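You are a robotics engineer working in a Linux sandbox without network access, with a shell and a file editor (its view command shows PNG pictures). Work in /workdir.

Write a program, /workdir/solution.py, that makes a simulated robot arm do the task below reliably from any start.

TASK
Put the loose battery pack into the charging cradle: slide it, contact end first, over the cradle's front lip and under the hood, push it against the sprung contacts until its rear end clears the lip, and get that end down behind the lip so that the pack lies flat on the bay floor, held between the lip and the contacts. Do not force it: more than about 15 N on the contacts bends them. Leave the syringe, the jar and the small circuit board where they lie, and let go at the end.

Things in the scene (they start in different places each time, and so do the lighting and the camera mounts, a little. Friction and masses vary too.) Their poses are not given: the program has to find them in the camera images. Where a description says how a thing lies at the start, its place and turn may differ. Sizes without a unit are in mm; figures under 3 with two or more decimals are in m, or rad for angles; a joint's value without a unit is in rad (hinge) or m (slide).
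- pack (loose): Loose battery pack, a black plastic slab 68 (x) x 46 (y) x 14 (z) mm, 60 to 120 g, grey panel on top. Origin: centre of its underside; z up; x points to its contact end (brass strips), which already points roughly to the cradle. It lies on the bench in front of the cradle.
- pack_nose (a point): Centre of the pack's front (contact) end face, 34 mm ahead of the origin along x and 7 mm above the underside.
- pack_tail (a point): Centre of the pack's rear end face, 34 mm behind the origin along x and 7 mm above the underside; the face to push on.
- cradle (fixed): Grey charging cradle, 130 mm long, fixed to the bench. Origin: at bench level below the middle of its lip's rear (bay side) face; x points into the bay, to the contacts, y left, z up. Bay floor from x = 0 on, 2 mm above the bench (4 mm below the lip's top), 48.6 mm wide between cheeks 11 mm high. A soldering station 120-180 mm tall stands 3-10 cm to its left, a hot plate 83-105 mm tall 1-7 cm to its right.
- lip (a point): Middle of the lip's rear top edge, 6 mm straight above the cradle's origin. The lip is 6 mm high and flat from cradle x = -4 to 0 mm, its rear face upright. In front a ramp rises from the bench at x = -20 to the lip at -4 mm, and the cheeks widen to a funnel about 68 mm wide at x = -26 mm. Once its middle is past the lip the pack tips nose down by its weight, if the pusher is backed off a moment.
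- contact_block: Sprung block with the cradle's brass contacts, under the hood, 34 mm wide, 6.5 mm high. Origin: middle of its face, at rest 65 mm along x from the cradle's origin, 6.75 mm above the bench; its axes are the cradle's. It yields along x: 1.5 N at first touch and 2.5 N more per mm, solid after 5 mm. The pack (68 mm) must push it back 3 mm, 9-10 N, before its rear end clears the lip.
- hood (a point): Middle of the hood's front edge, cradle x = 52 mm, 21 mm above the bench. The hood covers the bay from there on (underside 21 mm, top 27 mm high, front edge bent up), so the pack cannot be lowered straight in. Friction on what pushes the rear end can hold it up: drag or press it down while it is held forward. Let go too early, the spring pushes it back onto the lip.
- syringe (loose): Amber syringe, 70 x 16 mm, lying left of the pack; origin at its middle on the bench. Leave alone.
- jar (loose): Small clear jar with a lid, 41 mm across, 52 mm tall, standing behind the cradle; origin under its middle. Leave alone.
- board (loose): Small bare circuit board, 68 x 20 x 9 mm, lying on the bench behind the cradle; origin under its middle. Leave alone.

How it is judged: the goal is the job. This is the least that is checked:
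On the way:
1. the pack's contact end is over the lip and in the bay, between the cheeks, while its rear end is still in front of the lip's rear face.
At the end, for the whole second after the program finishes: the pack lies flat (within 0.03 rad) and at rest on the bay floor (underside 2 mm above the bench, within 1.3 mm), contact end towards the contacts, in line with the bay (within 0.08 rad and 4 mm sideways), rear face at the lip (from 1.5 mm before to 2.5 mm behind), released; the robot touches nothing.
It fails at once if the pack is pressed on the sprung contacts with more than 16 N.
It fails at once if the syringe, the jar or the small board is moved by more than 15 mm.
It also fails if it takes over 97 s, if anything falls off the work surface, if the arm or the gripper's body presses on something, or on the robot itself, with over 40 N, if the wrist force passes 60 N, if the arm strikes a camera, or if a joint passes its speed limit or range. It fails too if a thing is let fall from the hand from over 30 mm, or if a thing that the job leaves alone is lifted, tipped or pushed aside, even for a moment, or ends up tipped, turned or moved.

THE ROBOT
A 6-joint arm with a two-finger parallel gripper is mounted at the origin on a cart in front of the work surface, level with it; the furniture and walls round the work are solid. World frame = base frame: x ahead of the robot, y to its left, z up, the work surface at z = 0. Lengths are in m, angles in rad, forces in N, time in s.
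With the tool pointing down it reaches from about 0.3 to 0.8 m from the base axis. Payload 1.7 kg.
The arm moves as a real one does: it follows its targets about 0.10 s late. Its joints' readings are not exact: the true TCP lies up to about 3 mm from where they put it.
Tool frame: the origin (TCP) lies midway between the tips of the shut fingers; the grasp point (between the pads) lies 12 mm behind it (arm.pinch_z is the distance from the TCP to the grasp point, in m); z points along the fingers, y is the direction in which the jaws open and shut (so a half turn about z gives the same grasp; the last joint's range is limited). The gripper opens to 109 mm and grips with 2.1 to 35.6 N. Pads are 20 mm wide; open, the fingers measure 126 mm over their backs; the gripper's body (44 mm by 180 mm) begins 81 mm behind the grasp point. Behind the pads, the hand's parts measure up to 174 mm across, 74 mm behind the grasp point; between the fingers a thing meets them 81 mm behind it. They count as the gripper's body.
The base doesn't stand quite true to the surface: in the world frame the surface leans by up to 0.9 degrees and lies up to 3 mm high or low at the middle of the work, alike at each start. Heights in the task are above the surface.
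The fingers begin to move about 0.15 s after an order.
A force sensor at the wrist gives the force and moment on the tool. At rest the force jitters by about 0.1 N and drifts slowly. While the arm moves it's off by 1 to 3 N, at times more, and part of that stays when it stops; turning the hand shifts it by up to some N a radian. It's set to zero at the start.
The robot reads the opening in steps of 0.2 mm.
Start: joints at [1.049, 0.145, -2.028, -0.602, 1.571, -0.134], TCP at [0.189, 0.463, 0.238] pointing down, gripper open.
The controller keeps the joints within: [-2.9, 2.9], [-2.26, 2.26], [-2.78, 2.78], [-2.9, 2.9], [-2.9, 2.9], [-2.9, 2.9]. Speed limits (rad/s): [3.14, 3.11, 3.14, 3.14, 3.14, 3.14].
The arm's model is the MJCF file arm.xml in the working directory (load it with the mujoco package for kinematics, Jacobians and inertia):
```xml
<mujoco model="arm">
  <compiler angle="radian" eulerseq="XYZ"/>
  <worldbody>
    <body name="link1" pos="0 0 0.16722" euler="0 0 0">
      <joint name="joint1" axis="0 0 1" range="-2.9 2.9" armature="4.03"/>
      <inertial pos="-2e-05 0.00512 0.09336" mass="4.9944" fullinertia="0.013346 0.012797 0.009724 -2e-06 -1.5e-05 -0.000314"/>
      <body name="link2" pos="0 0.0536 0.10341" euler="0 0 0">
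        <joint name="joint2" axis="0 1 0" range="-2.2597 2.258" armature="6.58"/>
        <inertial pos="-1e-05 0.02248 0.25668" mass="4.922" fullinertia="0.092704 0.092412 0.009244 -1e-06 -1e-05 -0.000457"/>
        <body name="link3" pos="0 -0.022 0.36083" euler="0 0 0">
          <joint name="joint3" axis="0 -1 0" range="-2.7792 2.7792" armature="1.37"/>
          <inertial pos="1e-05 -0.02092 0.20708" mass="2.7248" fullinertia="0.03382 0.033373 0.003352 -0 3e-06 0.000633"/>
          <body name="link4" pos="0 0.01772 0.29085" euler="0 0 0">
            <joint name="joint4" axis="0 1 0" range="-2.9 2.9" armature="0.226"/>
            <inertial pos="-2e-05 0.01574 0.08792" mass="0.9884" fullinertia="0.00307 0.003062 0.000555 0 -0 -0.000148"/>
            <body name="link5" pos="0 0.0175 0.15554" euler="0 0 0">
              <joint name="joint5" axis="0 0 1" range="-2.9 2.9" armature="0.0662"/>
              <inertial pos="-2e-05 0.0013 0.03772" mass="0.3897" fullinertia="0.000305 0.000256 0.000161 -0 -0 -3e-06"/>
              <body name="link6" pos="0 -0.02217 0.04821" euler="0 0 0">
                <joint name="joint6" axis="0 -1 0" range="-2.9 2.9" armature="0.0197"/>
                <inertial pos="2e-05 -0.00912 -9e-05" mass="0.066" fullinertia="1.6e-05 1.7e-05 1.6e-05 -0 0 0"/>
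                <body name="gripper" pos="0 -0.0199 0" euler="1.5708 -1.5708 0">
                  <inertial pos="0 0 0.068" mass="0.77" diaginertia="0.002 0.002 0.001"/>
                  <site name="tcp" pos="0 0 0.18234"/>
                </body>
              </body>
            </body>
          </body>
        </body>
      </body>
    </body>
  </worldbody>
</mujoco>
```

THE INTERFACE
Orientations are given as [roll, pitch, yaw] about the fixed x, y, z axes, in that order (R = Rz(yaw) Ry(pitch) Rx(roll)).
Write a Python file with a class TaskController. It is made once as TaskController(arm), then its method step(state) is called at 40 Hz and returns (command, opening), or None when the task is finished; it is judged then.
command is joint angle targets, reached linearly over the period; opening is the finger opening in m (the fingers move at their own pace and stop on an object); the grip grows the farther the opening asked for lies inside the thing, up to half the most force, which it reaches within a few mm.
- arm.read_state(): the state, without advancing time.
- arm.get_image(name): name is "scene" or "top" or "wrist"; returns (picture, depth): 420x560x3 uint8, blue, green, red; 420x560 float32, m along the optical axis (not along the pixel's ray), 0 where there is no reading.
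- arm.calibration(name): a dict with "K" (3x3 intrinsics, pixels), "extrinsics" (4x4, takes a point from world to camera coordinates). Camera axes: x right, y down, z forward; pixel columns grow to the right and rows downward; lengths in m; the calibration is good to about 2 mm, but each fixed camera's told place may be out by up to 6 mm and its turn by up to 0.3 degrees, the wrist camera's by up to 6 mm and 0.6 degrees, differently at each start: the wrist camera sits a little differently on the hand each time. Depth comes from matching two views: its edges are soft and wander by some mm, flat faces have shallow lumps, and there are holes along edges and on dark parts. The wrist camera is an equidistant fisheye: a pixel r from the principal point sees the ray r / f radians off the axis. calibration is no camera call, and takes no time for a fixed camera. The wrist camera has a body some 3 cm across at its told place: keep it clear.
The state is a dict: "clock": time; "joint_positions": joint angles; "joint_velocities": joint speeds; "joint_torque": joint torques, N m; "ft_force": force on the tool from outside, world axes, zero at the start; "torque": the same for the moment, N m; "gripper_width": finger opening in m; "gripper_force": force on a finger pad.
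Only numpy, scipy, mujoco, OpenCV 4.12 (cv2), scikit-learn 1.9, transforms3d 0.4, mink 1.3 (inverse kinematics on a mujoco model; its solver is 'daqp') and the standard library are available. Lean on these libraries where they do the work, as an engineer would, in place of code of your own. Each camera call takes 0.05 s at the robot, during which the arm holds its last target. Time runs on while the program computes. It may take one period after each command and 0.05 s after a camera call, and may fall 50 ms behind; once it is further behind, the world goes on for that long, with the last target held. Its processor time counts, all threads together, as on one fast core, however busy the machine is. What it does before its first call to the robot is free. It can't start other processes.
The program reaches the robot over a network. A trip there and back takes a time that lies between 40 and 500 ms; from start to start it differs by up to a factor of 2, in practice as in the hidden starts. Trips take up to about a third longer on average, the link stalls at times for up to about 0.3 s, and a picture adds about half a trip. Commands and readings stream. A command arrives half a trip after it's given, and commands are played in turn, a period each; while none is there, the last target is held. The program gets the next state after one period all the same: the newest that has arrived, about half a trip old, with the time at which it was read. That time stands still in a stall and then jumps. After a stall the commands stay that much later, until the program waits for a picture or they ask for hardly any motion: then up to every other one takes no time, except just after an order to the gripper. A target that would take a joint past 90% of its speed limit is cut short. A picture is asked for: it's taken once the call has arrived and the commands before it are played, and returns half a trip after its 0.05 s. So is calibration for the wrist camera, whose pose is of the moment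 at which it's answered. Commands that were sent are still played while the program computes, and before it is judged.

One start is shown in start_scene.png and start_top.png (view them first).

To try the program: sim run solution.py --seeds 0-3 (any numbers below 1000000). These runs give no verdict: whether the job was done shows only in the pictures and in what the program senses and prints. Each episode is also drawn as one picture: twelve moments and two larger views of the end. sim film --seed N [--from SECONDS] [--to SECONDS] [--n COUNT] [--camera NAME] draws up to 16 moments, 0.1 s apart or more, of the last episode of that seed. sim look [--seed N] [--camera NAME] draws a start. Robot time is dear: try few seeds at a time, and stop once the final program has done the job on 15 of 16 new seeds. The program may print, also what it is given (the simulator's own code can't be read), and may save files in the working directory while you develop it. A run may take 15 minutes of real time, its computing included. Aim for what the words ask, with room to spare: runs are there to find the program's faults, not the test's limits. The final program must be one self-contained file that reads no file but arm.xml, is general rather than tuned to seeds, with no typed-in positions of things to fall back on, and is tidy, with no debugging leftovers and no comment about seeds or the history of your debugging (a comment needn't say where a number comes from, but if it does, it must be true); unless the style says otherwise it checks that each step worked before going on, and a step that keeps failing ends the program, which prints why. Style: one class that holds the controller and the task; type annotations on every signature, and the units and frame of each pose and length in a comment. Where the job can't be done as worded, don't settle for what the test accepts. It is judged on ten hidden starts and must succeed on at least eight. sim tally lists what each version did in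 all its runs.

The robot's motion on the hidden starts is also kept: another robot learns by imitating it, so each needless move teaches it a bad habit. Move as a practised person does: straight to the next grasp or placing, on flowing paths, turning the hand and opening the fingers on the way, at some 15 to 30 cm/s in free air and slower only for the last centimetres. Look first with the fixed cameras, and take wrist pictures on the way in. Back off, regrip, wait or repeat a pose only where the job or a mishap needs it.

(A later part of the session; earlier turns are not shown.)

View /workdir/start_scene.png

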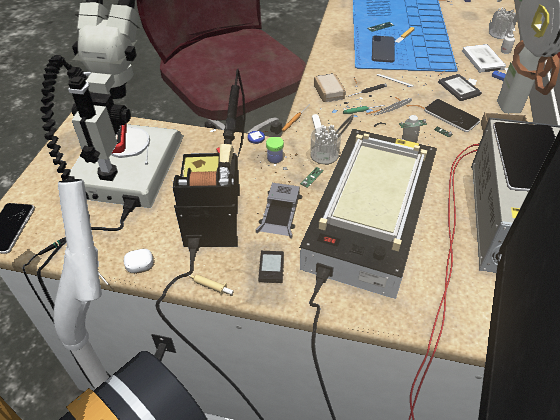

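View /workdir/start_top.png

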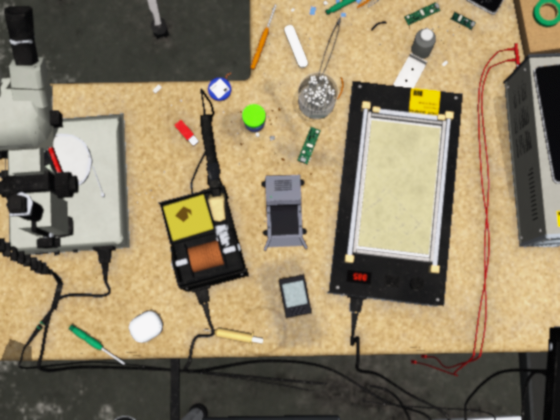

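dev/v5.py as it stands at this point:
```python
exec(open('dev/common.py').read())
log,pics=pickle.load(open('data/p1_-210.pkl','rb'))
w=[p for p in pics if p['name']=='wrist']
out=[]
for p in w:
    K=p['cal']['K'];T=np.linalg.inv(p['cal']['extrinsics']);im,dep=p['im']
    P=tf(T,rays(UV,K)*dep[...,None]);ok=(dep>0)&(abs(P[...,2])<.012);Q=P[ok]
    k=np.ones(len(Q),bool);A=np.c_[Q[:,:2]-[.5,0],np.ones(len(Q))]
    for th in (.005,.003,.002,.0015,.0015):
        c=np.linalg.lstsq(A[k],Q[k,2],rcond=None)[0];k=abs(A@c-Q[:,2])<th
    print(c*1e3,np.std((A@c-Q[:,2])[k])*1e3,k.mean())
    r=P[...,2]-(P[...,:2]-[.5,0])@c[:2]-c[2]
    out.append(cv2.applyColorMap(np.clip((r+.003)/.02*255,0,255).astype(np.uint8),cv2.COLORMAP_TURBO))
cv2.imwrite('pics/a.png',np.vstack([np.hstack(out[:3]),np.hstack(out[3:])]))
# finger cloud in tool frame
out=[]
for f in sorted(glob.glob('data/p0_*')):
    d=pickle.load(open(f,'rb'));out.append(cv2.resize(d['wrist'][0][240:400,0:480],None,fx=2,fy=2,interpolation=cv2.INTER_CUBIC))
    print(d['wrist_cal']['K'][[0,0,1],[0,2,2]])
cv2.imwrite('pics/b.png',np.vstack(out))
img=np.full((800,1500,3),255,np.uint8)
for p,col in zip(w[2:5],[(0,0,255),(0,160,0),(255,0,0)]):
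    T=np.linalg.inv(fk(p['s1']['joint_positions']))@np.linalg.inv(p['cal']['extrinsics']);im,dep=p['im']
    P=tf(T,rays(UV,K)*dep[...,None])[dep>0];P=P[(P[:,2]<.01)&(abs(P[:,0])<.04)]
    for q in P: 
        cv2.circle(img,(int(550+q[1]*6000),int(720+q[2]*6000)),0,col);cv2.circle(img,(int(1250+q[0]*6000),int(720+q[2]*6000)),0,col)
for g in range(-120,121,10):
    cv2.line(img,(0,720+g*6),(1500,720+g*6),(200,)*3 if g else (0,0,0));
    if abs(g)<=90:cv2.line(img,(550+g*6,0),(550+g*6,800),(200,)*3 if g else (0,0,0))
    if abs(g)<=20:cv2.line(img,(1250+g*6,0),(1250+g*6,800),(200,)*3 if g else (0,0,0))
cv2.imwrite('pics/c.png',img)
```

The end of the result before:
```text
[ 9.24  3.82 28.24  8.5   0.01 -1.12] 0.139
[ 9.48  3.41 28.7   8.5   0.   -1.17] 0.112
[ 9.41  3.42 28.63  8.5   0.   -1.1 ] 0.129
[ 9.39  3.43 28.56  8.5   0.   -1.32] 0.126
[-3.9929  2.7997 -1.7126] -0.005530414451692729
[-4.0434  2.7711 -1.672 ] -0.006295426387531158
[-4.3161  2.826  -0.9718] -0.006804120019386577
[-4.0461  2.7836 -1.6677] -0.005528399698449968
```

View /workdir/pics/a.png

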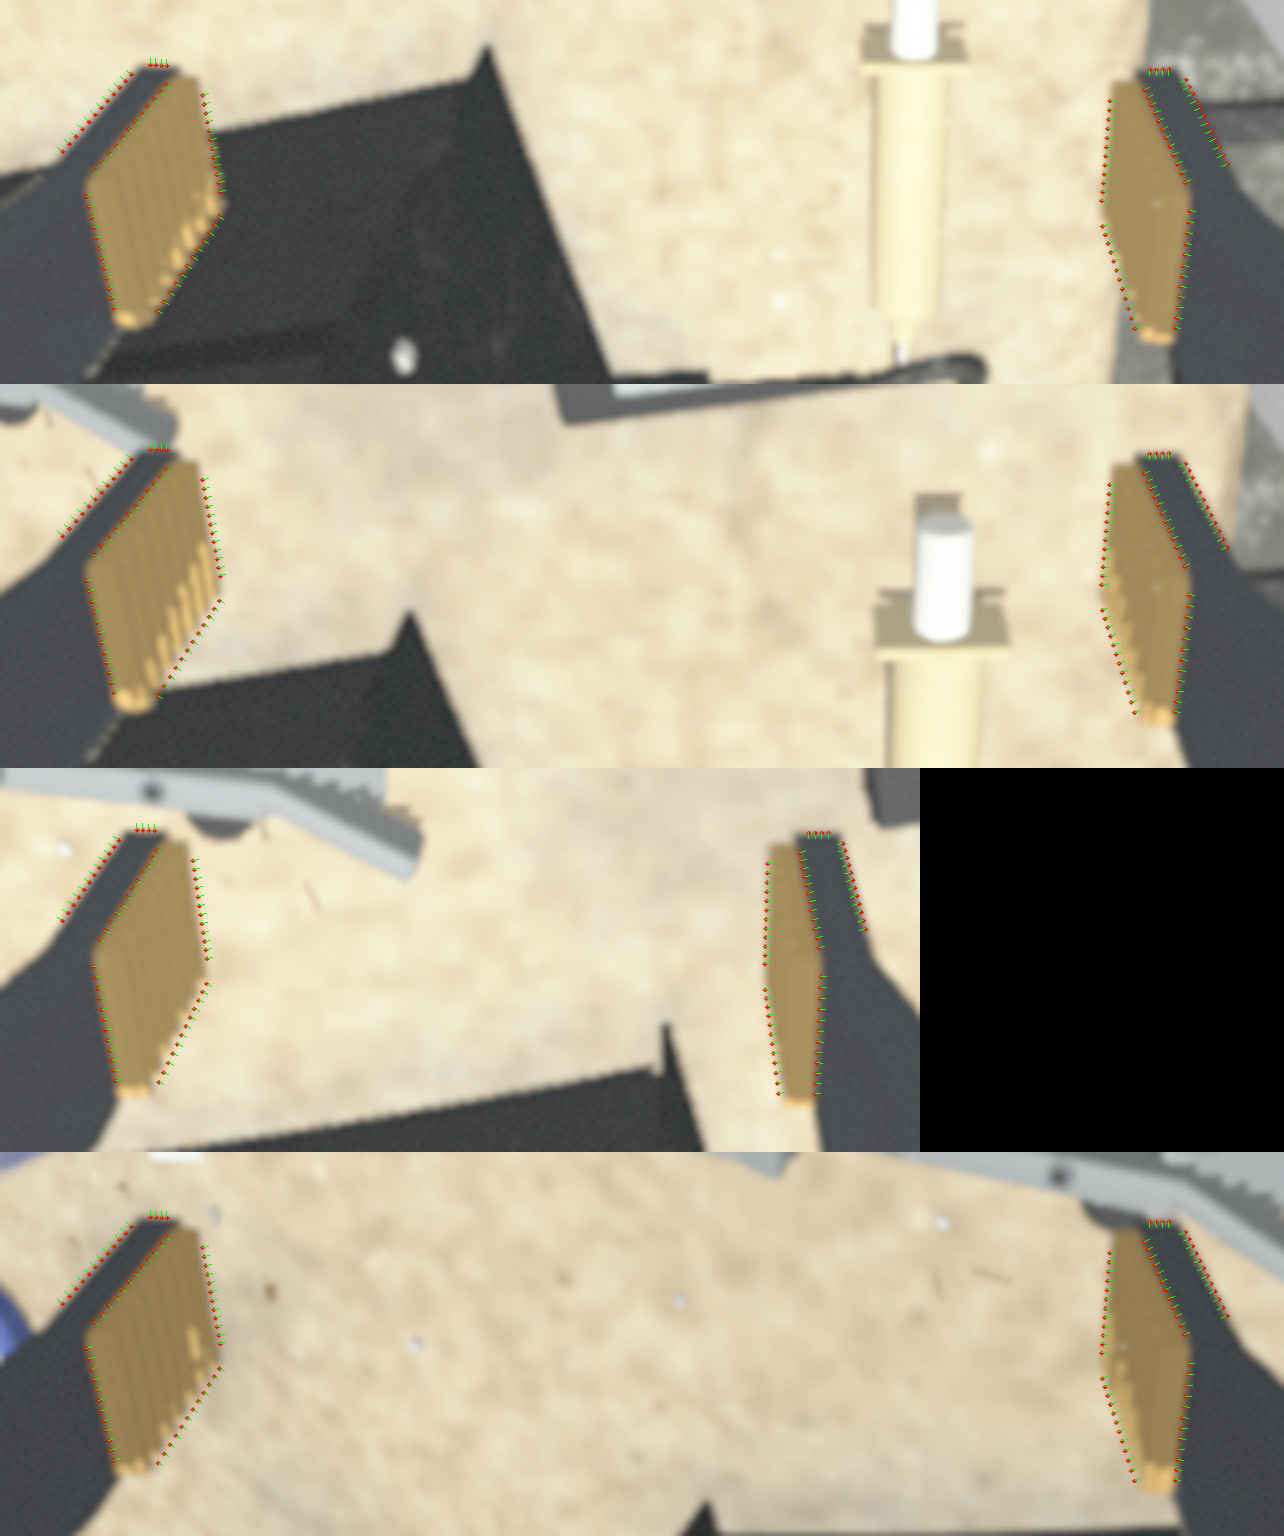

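```bash
cd /workdir; mkdir -p data/looks; time (for s in $(seq 100 299); do f=$(sim look --seed $s --camera top | awk '{print $2}'); mv $f data/looks/$s.png; done); ls data/looks | wc -l; sim tally
```

```text
200
version 1, dev/probe0.py: 4 runs, on seeds 0-3; peak wrist force 0 N, highest fall 0 mm, largest shift of a thing to be left alone 0 mm
version 2, dev/probe1.py: 1 runs, on seeds 0; peak wrist force 1 N, highest fall 0 mm, largest shift of a thing to be left alone 0 mm
The program as it stands hasn't run.

real	7m7.710s
user	0m6.653s
sys	0m1.724s
```

```bash
cd /workdir; cat > solution.py <<'E'
"""Puts the battery pack into its charging cradle.

The pack is picked up by its two ends, so that the wide hand stays in the lane between the
tall things beside the cradle, and slid nose first over the lip until it rests in the bay.
The shut fingers then push it under the hood against the contacts, guided by the wrist force,
and drag its rear end down behind the lip.

Lengths are in m, angles in rad and forces in N unless a comment says otherwise.
A "frame" is a 4x4 pose in the world, as the joint readings put it, unless its name says otherwise.
The "hand" frame sits at the TCP with x along the jaws' travel, z up the fingers and the
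wrist camera on its right (-y); a "hand pose" is its world [x, y, z, roll, pitch, yaw].
"""
from collections import deque
from typing import Any, Callable, Generator, Sequence

import cv2
import mink
import mujoco
import numpy as np
from scipy.interpolate import BSpline
from scipy.optimize import least_squares
from scipy.spatial.transform import Rotation

Array = np.ndarray
Command = tuple[Array, float]
Steps = Generator[Command, None, Any]
Edge = tuple[Sequence[float], Sequence[float], float, Array]

PERIOD = 0.025  # s
TCP_IN_HAND = np.array([[0, -1, 0, 0], [-1, 0, 0, 0], [0, 0, -1, 0], [0, 0, 0, 1.0]])

# Sizes, m; heights above the bench, x along the cradle's frame.
PACK_LENGTH = 0.068
PACK_HEIGHT = 0.014
FLOOR_HEIGHT = 0.002
LIP_HEIGHT = 0.006
CONTACTS_X = 0.065
FINGER_THICKNESS = 0.0085

# The contacts' spring, and the push that takes the tail clear of the lip (10 N) short of solid (14 N).
SPRING_PRELOAD = 1.5  # N
SPRING_RATE = 2500.0  # N/m
SEAT_FORCE = 12.0  # N

GRIP_HEIGHT = 0.004  # m, fingertips above the pack's underside
LEAN = 0.09  # rad, nose-down pitch of the pack resting on the lip, and of the hand from then on
FREE_SPEED = 0.28  # m/s
ACCELERATION = 0.9  # m/s^2
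TURN_RADIUS = 0.12  # m, path length that a radian of turning counts for
TRIES = 3

# Colour channels, as weights on blue, green and red.
BRIGHT = np.array([1.0, 1.0, 1.0]) / 3
WARM = np.array([-1.0, 0.0, 1.0])
BLUE = np.array([1.0, 0.0, 0.0])

# Plans seen from above, painted in order: (x from, x to, half width, brightness), mm in the thing's frame.
PACK_PLAN = [(-34, 34, 23, 0.2), (-16, 24, 18, 0.8)]
CRADLE_PLAN = [(-20, 101, 30, 0.7), (0, 52, 24, 0.25)]

# Edges: (start, end, step, channel), mm in the thing's frame. Seen from above the channel is higher
# on the left; an upright face reaches `step` down from the edge and looks to the right.
PACK_EDGES: list[Edge] = [
    ((-31, -22.9, 12.5), (31, -22.9, 12.5), 12.5, -BRIGHT),  # outline
    ((33.9, -20, 12.5), (33.9, 20, 12.5), 12.5, -BRIGHT),
    ((31, 22.9, 12.5), (-31, 22.9, 12.5), 12.5, -BRIGHT),
    ((-33.9, 20, 12.5), (-33.9, -20, 12.5), 12.5, -BRIGHT),
    ((-14, -18.4, 14), (22, -18.4, 14), 0, BRIGHT),  # panel
    ((24.4, -16, 14), (24.4, 16, 14), 0, BRIGHT),
    ((22, 18.4, 14), (-14, 18.4, 14), 0, BRIGHT),
    ((-16.3, 16, 14), (-16.3, -16, 14), 0, BRIGHT),
]
CRADLE_EDGES: list[Edge] = [
    ((0, -21, 6), (0, 21, 6), 4, BRIGHT),  # lip
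    ((49, -24.3, 11), (3, -24.3, 11), 9, BRIGHT),  # cheeks, inside
    ((3, 24.3, 11), (49, 24.3, 11), 9, BRIGHT),
    ((51.2, 12, 25.5), (51.2, -20, 25.5), 0, BRIGHT),  # hood
    ((-20, 24, 0), (-20, -24, 0), 0, -WARM),  # foot of the ramp
    ((20, -30.5, 11), (80, -30.5, 11), 11, -WARM),  # cheeks, outside
    ((48, 30.5, 11), (16, 30.5, 11), 11, -WARM),
]
# The front finger, mm in the hand frame with x counted from its pad's face.
FINGER_EDGES: list[Edge] = [
    ((3.8, -9.4, 3), (3.8, -9.4, 26), 0, WARM),  # pad against finger
    ((3.8, -8, 28.6), (3.8, 7, 28.6), 0, WARM),
    ((8, -10, 0), (4.8, -10, 0), 0, BRIGHT),  # finger against background
    ((8.9, -10, 24), (8.9, -10, 2), 0, BRIGHT),
    ((0.4, -7, 1.2), (0.4, 7, 1.2), 0, -BLUE),  # pad against background
    ((0.4, 9.4, 3), (0.4, 9.4, 25), 0, -BLUE),
]


class TaskController:
    """Runs the task as a generator that yields one command per control period."""

    def __init__(self, arm: Any) -> None:
        cv2.setNumThreads(1)
        self.arm = arm
        model = mujoco.MjModel.from_xml_path("arm.xml")
        self.commanded = mink.Configuration(model)
        self.measured = mink.Configuration(model)
        self.tcp_task = mink.FrameTask("tcp", "site", position_cost=1.0, orientation_cost=0.3)
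        self.state: dict[str, Any] = {}
        self.forces: deque[Array] = deque(maxlen=8)  # latest wrist forces, world axes
        self.target = np.zeros(6)  # hand pose last commanded
        self.opening = 0.0  # finger opening last commanded
        self.intrinsics = np.eye(3)  # wrist camera, pixels
        self.mount = np.eye(4)  # wrist camera in the hand frame
        self.camera = np.eye(4)  # frame of the wrist camera at its last picture
        self.picture = np.zeros((0, 0, 3), np.float32)
        self.cloud = np.zeros((0, 3))  # that picture's points, camera frame
        self.steps = self._task()

    def step(self, state: dict[str, Any]) -> Command | None:
        self.state = state
        self.forces.append(state["ft_force"])
        try:
            return next(self.steps, None)
        except RuntimeError as failure:
            print(f"Stopped: {failure}")
            return None

    # ------------------------------------------------------------------ task

    def _task(self) -> Steps:
        pack, cradle = self._survey()
        yield from self._swing_to(pack)
        pack, cradle = yield from self._pick_up(pack, cradle)
        pack, cradle = yield from self._slide_in(pack, cradle)
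        pack = yield from self._get_behind(pack, cradle)
        for _ in range(TRIES):
            yield from self._push_home(pack, cradle)
            pack, cradle = yield from self._withdraw(cradle)
            if self._is_seated(pack, cradle):
                print("The pack is seated.")
                return
        raise RuntimeError("the pack does not stay down behind the lip")

    def _swing_to(self, pack: Array) -> Steps:
        """Swings round the base at the start's height, clear of the furniture, and down over the pack."""
        start, hover = self.target, self._pose(pack @ self._frame(z=0.065))
        share = np.linspace(0, 1, 7)
        arc = start + np.outer(share, hover - start)
        bearing = np.interp(share, [0, 1], [np.arctan2(p[1], p[0]) for p in (start, hover)])
        radius = np.interp(share**2, [0, 1], [np.hypot(p[0], p[1]) for p in (start, hover)])
        arc[:, :3] = np.c_[radius * np.cos(bearing), radius * np.sin(bearing), np.full(7, start[2])]
        self.opening = PACK_LENGTH + 0.014
        yield from self._glide([*arc[1:], hover])

    def _pick_up(self, pack: Array, cradle: Array) -> Steps:
        """Grips the pack by its ends. Returns the frames of pack and cradle as corrected from close by."""
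        for _ in range(TRIES):
            yield from self._look()
            self._calibrate_mount()
            seen = self._find("pack", self._on_bench(pack), PACK_EDGES, reach=0.018)
            cradle = cradle.copy()
            cradle[:3, 3] += seen[:3, 3] - pack[:3, 3]
            pack = seen
            yield from self._glide(
                [self._pose(pack @ self._frame(z=z)) for z in (0.035, GRIP_HEIGHT)], slow_length=0.012)
            self.opening = PACK_LENGTH - 0.004
            if (yield from self._wait_for(self._holds_pack)):
                return pack, cradle
            self.opening = PACK_LENGTH + 0.014
            yield from self._hold(0.3)
            yield from self._glide([self._pose(pack @ self._frame(z=0.065))])
        raise RuntimeError("the fingers do not close on the pack")

    def _slide_in(self, pack: Array, cradle: Array) -> Steps:
        """Carries the pack over whatever lies in the way and slides it, tail high, into the bay
        until its middle is past the lip. Returns the frames of pack and cradle."""
        pack_in_hand = self._frame(z=-GRIP_HEIGHT)

        def nose_at(x: float, z: float, pitch: float) -> Array:
            """Hand pose that puts the nose's lower edge at x, z in the cradle's frame."""
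            held = cradle @ self._frame(x=x, z=z, pitch=pitch) @ self._frame(x=-PACK_LENGTH / 2)
            return self._pose(held @ np.linalg.inv(pack_in_hand))

        before = nose_at(-0.028, 0.026, LEAN)
        lifted = self.target.copy()
        lifted[2] = before[2] + 0.008
        yield from self._glide([lifted, (lifted + before) / 2, before])
        yield from self._look()
        if not self._holds_pack():
            raise RuntimeError("the pack slipped from the fingers")
        hand = self.camera @ np.linalg.inv(self.mount)
        held = self._find("pack", self._on_pack_top(hand @ pack_in_hand), PACK_EDGES, reach=0.004)
        pack_in_hand[1:3, 3] = (np.linalg.inv(hand) @ held)[1:3, 3]
        cradle = self._find("cradle", self._on_bench(cradle), CRADLE_EDGES, reach=0.012)
        path = [(-0.014, 0.011, 0.20), (0.004, 0.0078, 0.19), (0.022, 0.0052, 0.14), (0.0345, 0.0037, LEAN)]
        yield from self._glide([nose_at(*point) for point in path], speed=0.08, slow_length=0.01)
        return self._matrix(self.target) @ pack_in_hand, cradle

    def _get_behind(self, pack: Array, cradle: Array) -> Steps:
        """Lets go, and shuts the fingers on the way to above and behind the tail. Returns the pack's frame."""
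        self.opening = PACK_LENGTH + 0.005
        if not (yield from self._wait_for(lambda: self.state["gripper_width"] > PACK_LENGTH + 0.002)):
            raise RuntimeError("the fingers do not let go of the pack")
        clear, behind = PACK_HEIGHT + 0.008, -PACK_LENGTH / 2 - FINGER_THICKNESS - 0.005
        path = [(0, PACK_HEIGHT), (0, clear), (behind / 2, clear), (behind, clear - 0.002)]
        for command in self._glide([self._pose(pack @ self._frame(x=x, z=z)) for x, z in path], speed=0.15):
            if self._into(pack, self.target[:3])[2] > PACK_HEIGHT + 0.003:
                self.opening = 0.0
            yield command
        yield from self._look()
        pack = self._find("pack", self._on_pack_top(pack), PACK_EDGES, reach=0.006)
        x, y, _ = self._into(cradle, pack[:3, 3])
        if abs(x) > 0.008 or abs(y) > 0.005:
            raise RuntimeError("the pack did not come to rest in the bay")
        if not (yield from self._wait_for(lambda: self.state["gripper_width"] < 0.002)):
            raise RuntimeError("the fingers do not shut")
        return pack

    def _push_home(self, pack: Array, cradle: Array) -> Steps:
        """Pushes the tail's top edge with the back of the shut fingers until the contacts' force
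        shows that the tail has cleared the lip, drags it down and eases off."""

        def pusher_at(x: float, z: float) -> Array:
            """Hand pose that puts the fingers' leading tip edge at x, z in the cradle's frame."""
            return self._pose(cradle @ self._frame(x=x, z=z, pitch=LEAN) @ self._frame(x=-FINGER_THICKNESS))

        tail = self._into(cradle, (pack @ self._frame(x=-PACK_LENGTH / 2))[:3, 3])
        x, z = min(tail[0], CONTACTS_X - PACK_LENGTH - 0.004), LIP_HEIGHT + 0.007
        x = CONTACTS_X - PACK_LENGTH - 0.004
        landing = max(z, tail[2] + 0.007)
        yield from self._glide([pusher_at(tail[0] - 0.004, landing), pusher_at((tail[0] + x) / 2 - 0.002, z), pusher_at(x, z)], speed=0.06)
        idle = np.mean(self.forces, axis=0)
        goals: deque[float] = deque(maxlen=6)
        loads: deque[Array] = deque(maxlen=6)
        dragging = False
        for _ in range(round(8 / PERIOD)):
            load = cradle[:3, :3].T @ (idle - self.state["ft_force"])
            tip = self._into(cradle, (self._hand() @ self._frame(x=FINGER_THICKNESS))[:3, 3])
            loads.append(load)
            goals.append(tip[0] + (SEAT_FORCE - max(load[0], SPRING_PRELOAD)) / SPRING_RATE)
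            x += np.clip(np.mean(goals) - x, -0.02 * PERIOD, 0.01 * PERIOD)
            push, _, lift = np.mean(loads, axis=0)
            dragging |= push > SEAT_FORCE - 1.0
            if dragging:
                z = max(z - 0.008 * PERIOD, LIP_HEIGHT + 0.001)
                if tip[2] < LIP_HEIGHT + 0.0015 or lift < -6:
                    break
            yield self._command(pusher_at(x, z))
        yield from self._glide([pusher_at(x - 0.006, z)], speed=0.02)

    def _withdraw(self, cradle: Array) -> Steps:
        """Lifts the hand clear and looks back. Returns the frames of pack and cradle."""
        yield from self._glide([self.target + [0, 0, 0.045, 0, 0, 0]])
        yield from self._look()
        cradle = self._find("cradle", self._on_bench(cradle), CRADLE_EDGES, reach=0.004)
        seat = cradle @ self._frame(x=PACK_LENGTH / 2, z=FLOOR_HEIGHT)
        return self._find("pack", self._on_pack_top(seat), PACK_EDGES, reach=0.006), cradle

    def _holds_pack(self) -> bool:
        return abs(self.state["gripper_width"] - PACK_LENGTH) < 0.002 and self.state["gripper_force"] > 3

    def _is_seated(self, pack: Array, cradle: Array) -> bool:
        x, y, z, roll, pitch, yaw = self._pose(np.linalg.inv(cradle) @ pack)
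        print(np.round([x*1e3,y*1e3,z*1e3,roll,pitch,yaw],4))
        return True

    # ---------------------------------------------------------------- motion

    def _command(self, pose: Array) -> Command:
        """Joint targets for a hand pose near the last one, and the opening."""
        self.target = pose
        self.tcp_task.set_target(mink.SE3.from_matrix(self._matrix(pose) @ TCP_IN_HAND))
        for _ in range(2):
            move = mink.solve_ik(self.commanded, [self.tcp_task], 1.0, "daqp", damping=1e-8)
            self.commanded.integrate_inplace(move, 1.0)
        return self.commanded.q, self.opening

    def _glide(self, poses: Sequence[Array], speed: float = FREE_SPEED, slow_length: float = 0.0) -> Steps:
        """Moves to the last hand pose, rounding the corners at the others; creeps for the last slow_length."""
        points = np.array([self.target, *poses])
        degree = min(2, len(poses))
        knots = np.r_[[0] * degree, np.linspace(0, 1, len(points) - degree + 1), [1] * degree]
        path = BSpline(knots, points, degree)(np.linspace(0, 1, 300))
        lengths = np.linalg.norm(np.diff(path, axis=0) * np.repeat([1, TURN_RADIUS], 3), axis=1) + 1e-9
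        gone = np.cumsum(lengths) - lengths / 2
        left = lengths.sum() - gone
        speeds = np.minimum.reduce([
            np.full_like(gone, speed),
            np.sqrt(2 * ACCELERATION * np.minimum(gone, left)),
            np.sqrt(0.05**2 + 2 * ACCELERATION * np.maximum(left - slow_length, 0))])
        times = np.r_[0, np.cumsum(lengths / speeds)]
        window = np.hanning(10)[1:-1]
        ticks = np.arange(2 - len(window), times[-1] / PERIOD + len(window)) * PERIOD
        progress = np.convolve(np.interp(ticks, times, np.r_[0, np.cumsum(lengths)]), window / window.sum(), "valid")
        for distance in progress:
            yield self._command(np.array([np.interp(distance, np.r_[0, np.cumsum(lengths)], c) for c in path.T]))

    def _hold(self, seconds: float) -> Steps:
        for _ in range(round(seconds / PERIOD)):
            yield self._command(self.target)

    def _wait_for(self, condition: Callable[[], bool], seconds: float = 2.0) -> Steps:
        """Holds still until the condition is met. Returns whether it was in time."""
        for _ in range(round(seconds / PERIOD)):
            if condition():
                return True
            yield self._command(self.target)
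        return False

    def _hand(self) -> Array:
        """Frame of the hand in the latest state."""
        self.measured.update(self.state["joint_positions"])
        return self.measured.get_transform_frame_to_world("tcp", "site").as_matrix() @ TCP_IN_HAND.T

    # ---------------------------------------------------------------- vision

    def _survey(self) -> tuple[Array, Array]:
        """Reads the wrist camera's told mount, and returns rough frames of pack and cradle from the top camera."""
        picture, _ = self.arm.get_image("top")
        wrist = self.arm.calibration("wrist")
        self.state = self.arm.read_state()
        self.commanded.update(self.state["joint_positions"])
        self.target = self._pose(self._hand())
        self.intrinsics = wrist["K"]
        self.mount = np.linalg.inv(wrist["extrinsics"] @ self._hand())
        return self._find_from_above(picture, self.arm.calibration("top"))

    def _find_from_above(self, picture: Array, calibration: dict[str, Array]) -> tuple[Array, Array]:
        """Matches the plans of cradle and pack against a map of the bench within the arm's reach."""
        cell, corner, size = 0.003, np.array([0.25, -0.4]), (200, 267)  # m; world x, y of the first cell; cells
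        cell_to_world = np.array([[cell, 0, corner[0]], [0, cell, corner[1]], [0, 0, PACK_HEIGHT], [0, 0, 1]])
        warp = calibration["K"] @ calibration["extrinsics"][:3] @ cell_to_world
        colour = cv2.warpPerspective(picture, warp, size, flags=cv2.INTER_LINEAR | cv2.WARP_INVERSE_MAP) + 10.0
        bench_map = np.dstack([np.log(colour @ BRIGHT), 2 * (colour @ WARM) / (colour @ BRIGHT)]).astype(np.float32)

        def match(name: str, plan: Sequence[Sequence[float]], allowed: Callable[[Array, float], Array]) -> Array:
            middle = (plan[0][0] + plan[0][1]) / 2  # mm along the thing's x
            half = np.ceil(np.array([plan[0][1] - middle + 15, plan[0][2] + 15]) / 1000 / cell).astype(int)
            best, frame = 0.0, np.eye(4)
            for yaw in np.arange(-0.6, 0.61, 0.06):
                turn = self._frame(yaw=yaw)[:2, :2]
                fine = np.full((*(4 * (2 * half[::-1] + 1)), 2), (0, 1), np.float32)
                for x0, x1, y, brightness in plan:
                    outline = (np.array([[x0, -y], [x1, -y], [x1, y], [x0, y]]) - [middle, 0]) @ turn.T / 1000
                    cv2.fillConvexPoly(fine, np.int32(4 * (outline / cell + half) + 2), (np.log(brightness), 0))
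                template = cv2.resize(fine, None, fx=0.25, fy=0.25, interpolation=cv2.INTER_AREA)
                score = cv2.matchTemplate(bench_map, template, cv2.TM_CCOEFF_NORMED)
                places = (np.indices(score.shape)[::-1].reshape(2, -1).T + half) * cell + corner - turn[:, 0] * middle / 1000
                score = score.ravel() * allowed(places, yaw)
                if score.max() > best:
                    best, frame = score.max(), self._frame(*places[score.argmax()], yaw=yaw)
            self.dbg = getattr(self,'dbg',[])+[best]
            if best < 0.5:
                raise RuntimeError(f"the top camera does not show the {name}")
            return frame

        cradle = match("cradle", CRADLE_PLAN, lambda places, yaw: 1.0)
        pack = match("pack", PACK_PLAN, lambda places, yaw: np.linalg.norm(places - (cradle @ self._frame(x=-0.2))[:2, 3], axis=1) < 0.16)
        return pack, cradle

    def _look(self) -> Steps:
        """Takes a wrist picture once the arm has caught up with its target."""
        yield from self._hold(0.075)
        picture, depth = self.arm.get_image("wrist")
        self.state = self.arm.read_state()
        self.camera = self._hand() @ self.mount
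        self.picture = cv2.GaussianBlur(picture.astype(np.float32), (0, 0), 0.7)
        rows, columns = 3 * np.array(np.nonzero(depth[::3, ::3]))
        angles = (np.c_[columns, rows] - self.intrinsics[:2, 2]) / self.intrinsics[0, 0]
        off_axis = np.linalg.norm(angles, axis=1, keepdims=True) + 1e-9
        self.cloud = np.c_[angles * np.tan(off_axis) / off_axis, np.ones(len(rows))] * depth[rows, columns, None]

    def _calibrate_mount(self) -> None:
        """Corrects the wrist camera's mount by where the last picture shows the fingers."""
        half = self.state["gripper_width"] * 500  # mm
        edges = [(np.add(a, [half, 0, 0]) * [side, 1, 1], np.add(b, [half, 0, 0]) * [side, 1, 1], step, -side * channel * -1)
                 for side in (1, -1) for a, b, step, channel in FINGER_EDGES]
        hand = self.camera @ np.linalg.inv(self.mount)
        seen = self._find("fingers", hand, edges, reach=0.008, free_height=True)
        self.mount = np.linalg.inv(seen) @ self.camera
        self.camera = hand @ self.mount

    def _on_bench(self, guess: Array) -> Array:
        """The guessed frame, set flat on the bench as the last picture shows it."""
        points = self._into(guess, self._into(np.linalg.inv(self.camera), self.cloud))
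        near = (np.abs(points) < [0.12, 0.12, 0.012]).all(axis=1)
        return guess @ self._plane("bench", points[near])

    def _on_pack_top(self, guess: Array) -> Array:
        """The guessed frame of the pack, with the height and tilt of its top in the last picture."""
        top = guess @ self._frame(z=PACK_HEIGHT)
        points = self._into(top, self._into(np.linalg.inv(self.camera), self.cloud))
        near = (np.abs(points + [0.006, 0, 0]) < [0.021, 0.016, 0.007]).all(axis=1)
        return top @ self._plane("pack's top", points[near]) @ self._frame(z=-PACK_HEIGHT)

    def _plane(self, name: str, points: Array) -> Array:
        """Pose, in the points' own frame, of the nearly level plane that most of them lie in."""
        if len(points) < 60:
            raise RuntimeError(f"the wrist camera has no depth on the {name}")
        terms = np.c_[points[:, :2], np.ones(len(points))]
        fit = np.array([0, 0, np.median(points[:, 2])])
        for band in (0.004, 0.003, 0.002, 0.0015):
            inside = np.abs(terms @ fit - points[:, 2]) < band
            fit = np.linalg.lstsq(terms[inside], points[inside, 2], rcond=None)[0]
        return self._frame(z=fit[2], roll=fit[1], pitch=-fit[0])

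    def _find(self, name: str, guess: Array, edges: Sequence[Edge], reach: float, free_height: bool = False) -> Array:
        """Frame in which the edges best match the last picture: the guess, shifted by up to reach
        along its x and y (and z if free_height) and turned about its z."""
        in_camera = np.linalg.inv(self.camera) @ guess
        points, tangents, channels = self._edge_points(edges, np.linalg.inv(in_camera)[:3, 3])
        along = self._project(in_camera, points + 1e-4 * tangents) - self._project(in_camera, points)
        normals = along[:, ::-1] * [1, -1] / np.linalg.norm(along, axis=1, keepdims=True)

        def contrast(pixels: Array, gap: float) -> Array:
            """Rise of each edge point's channel across pixels, an array of [trial, point, 2]."""
            sides = [cv2.remap(self.picture, (pixels + s * normals).astype(np.float32), None, cv2.INTER_LINEAR,
                               borderMode=cv2.BORDER_REPLICATE) for s in (gap, -gap)]
            return np.einsum("tpc,pc->tp", sides[0] - sides[1], channels)

        def moved(change: Array) -> Array:
            return in_camera @ self._frame(change[0], change[1], change[3] if free_height else 0, yaw=change[2])

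        grid = np.arange(-reach, reach + 1e-6, 0.001)
        shifts = np.stack(np.meshgrid(grid, grid, grid[::3] if free_height else [0]), axis=-1).reshape(-1, 3)
        score = np.sqrt(np.clip(contrast(self._project(in_camera, points[::2].repeat(2,0) + shifts[:, None]), 1.5), 0, 40)).sum(axis=1)
        x, y, z = shifts[score.argmax()]
        change = np.array([x, y, 0, z] if free_height else [x, y, 0])
        for span in (5.0, 3.0, 2.0):  # pixels searched on either side of an edge
            pixels = self._project(moved(change), points)
            offsets = np.arange(-span, span + 0.01, 0.25)
            rise = contrast(pixels + offsets[:, None, None] * normals, 1.0)
            peak = np.maximum(rise - 0.7 * rise.max(axis=0), 0)
            found = pixels + normals * (offsets @ peak / (peak.sum(axis=0) + 1e-9))[:, None]
            visible = ((pixels > 4) & (pixels < np.array(self.picture.shape[1::-1]) - 4)).all(axis=1)
            usable = visible & (rise.max(axis=0) > 5)
            fit = least_squares(lambda c: ((self._project(moved(c), points) - found) * normals).sum(axis=1) * usable,
                                change, loss="cauchy", f_scale=span / 5, x_scale=1e-3, max_nfev=6)
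            change = fit.x
        support = np.mean(usable & (np.abs(fit.fun) < 1))
        self.dbg = (name, support, change, self._project(moved(change), points), normals, usable & (np.abs(fit.fun) < 1), fit.fun)
        if support < 0.4:
            raise RuntimeError(f"the wrist camera does not show the {name} where expected")
        return self.camera @ moved(change)

    @staticmethod
    def _edge_points(edges: Sequence[Edge], eye: Array) -> tuple[Array, Array, Array]:
        """Points along the edges as seen from eye (both m, in the thing's frame), their directions and channels."""
        points, tangents, channels = [], [], []
        for start, end, step, channel in edges:
            start, end = np.array(start) / 1000, np.array(end) / 1000
            length = np.linalg.norm(end - start)
            count = 12 if length > 0.01 else 4
            face_shows = np.cross(end - start, eye - start)[2] < 0
            points.append(np.linspace(start, end, count) - [0, 0, face_shows * step / 1000])
            tangents += [(end - start) / length] * count
            channels += [channel] * count
        return np.vstack(points), np.array(tangents), np.array(channels)

    def _project(self, in_camera: Array, points: Array) -> Array:
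        """Fisheye pixels of points given in a frame whose pose in the wrist camera's frame is in_camera."""
        seen = points @ in_camera[:3, :3].T + in_camera[:3, 3]
        sideways = np.hypot(seen[..., :1], seen[..., 1:2]) + 1e-12
        return seen[..., :2] / sideways * np.arctan2(sideways, seen[..., 2:]) * self.intrinsics[0, 0] + self.intrinsics[:2, 2]

    # -------------------------------------------------------------- geometry

    @staticmethod
    def _frame(x: float = 0, y: float = 0, z: float = 0, roll: float = 0, pitch: float = 0, yaw: float = 0) -> Array:
        frame = np.eye(4)
        frame[:3, :3] = Rotation.from_euler("xyz", [roll, pitch, yaw]).as_matrix()
        frame[:3, 3] = x, y, z
        return frame

    def _matrix(self, pose: Array) -> Array:
        return self._frame(*pose)

    @staticmethod
    def _pose(frame: Array) -> Array:
        return np.r_[frame[:3, 3], Rotation.from_matrix(frame[:3, :3]).as_euler("xyz")]

    @staticmethod
    def _into(frame: Array, points: Array) -> Array:
        """World points in the frame's coordinates."""
        return (points - frame[:3, 3]) @ frame[:3, :3]
E
cat > dev/stats.py <<'E'
exec(open('dev/common.py').read())
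import sys,time;sys.path.insert(0,'.');import solution as S
c=S.TaskController(None)
ref=pickle.load(open('data/p0_1_966.pkl','rb'));cal=ref['top_cal'];R=ref['top'][0]
sift=cv2.SIFT_create(1500);mask=np.zeros((420,560),np.uint8);mask[60:370,130:520]=255
k0,d0=sift.detectAndCompute(cv2.cvtColor(R,cv2.COLOR_BGR2GRAY),mask);bf=cv2.BFMatcher()
def world(uv,z=0):
    T=np.linalg.inv(cal['extrinsics']);d=np.c_[uv,np.ones(len(uv))]@np.linalg.inv(cal['K']).T@T[:3,:3].T;return T[:3,3]+d*((z-T[2,3])/d[:,2:])
rows=[];tiles=[]
for s in range(100,300):
    im=cv2.imread('data/looks/%d.png'%s);k,d=sift.detectAndCompute(cv2.cvtColor(im,cv2.COLOR_BGR2GRAY),None)
    g=[a for a,b in bf.knnMatch(d,d0,2) if a.distance<.75*b.distance]
    H,inl=cv2.estimateAffinePartial2D(np.float32([k[a.queryIdx].pt for a in g]),np.float32([k0[a.trainIdx].pt for a in g]),ransacReprojThreshold=2)
    im=cv2.warpAffine(im,H,(560,420));c.dbg=[];t=time.process_time()
    try: pk,cr=c._find_from_above(im,cal)
    except RuntimeError as e: print(s,e,c.dbg);continue
    t=time.process_time()-t;p,q=c._pose(pk),c._pose(cr);rows.append([s,*p[[0,1,5]],*q[[0,1,5]],*c.dbg,t])
    for F,b in ((pk,(-34,34,23)),(cr,(-20,101,30)),(pk,(-90,90,22))):
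        P=tf(F,np.array([[b[0],-b[2],14],[b[1],-b[2],14],[b[1],b[2],14],[b[0],b[2],14]])*1e-3);u=tf(cal['extrinsics'],P)@cal['K'].T;cv2.polylines(im,[np.int32(u[:,:2]/u[:,2:]*16)],True,(0,0,255),1,cv2.LINE_AA,4)
    tiles.append(cv2.putText(im[150:350,220:345].copy(),str(s),(0,12),0,.45,(255,255,255),2))
rows=np.array(rows);np.save('data/rows.npy',rows);print(rows.min(0),rows.max(0),sep='\n')
for j in range(0,len(tiles),75):
    T=tiles[j:j+75];T+=[T[0]*0]*(-len(T)%15);cv2.imwrite('pics/s%d.png'%(j//75),np.vstack([np.hstack(T[i:i+15]) for i in range(0,len(T),15)]))
E
python dev/stats.py
```

View /workdir/pics/s0.png

View /workdir/pics/s1.png

View /workdir/pics/s2.png

```text
[100.       0.409   -0.061   -0.24     0.5185  -0.061   -0.12     0.8207   0.7947   0.1861]
[299.       0.478    0.041    0.42     0.6416  -0.0016   0.12     0.9431   0.9286   0.2312]
```

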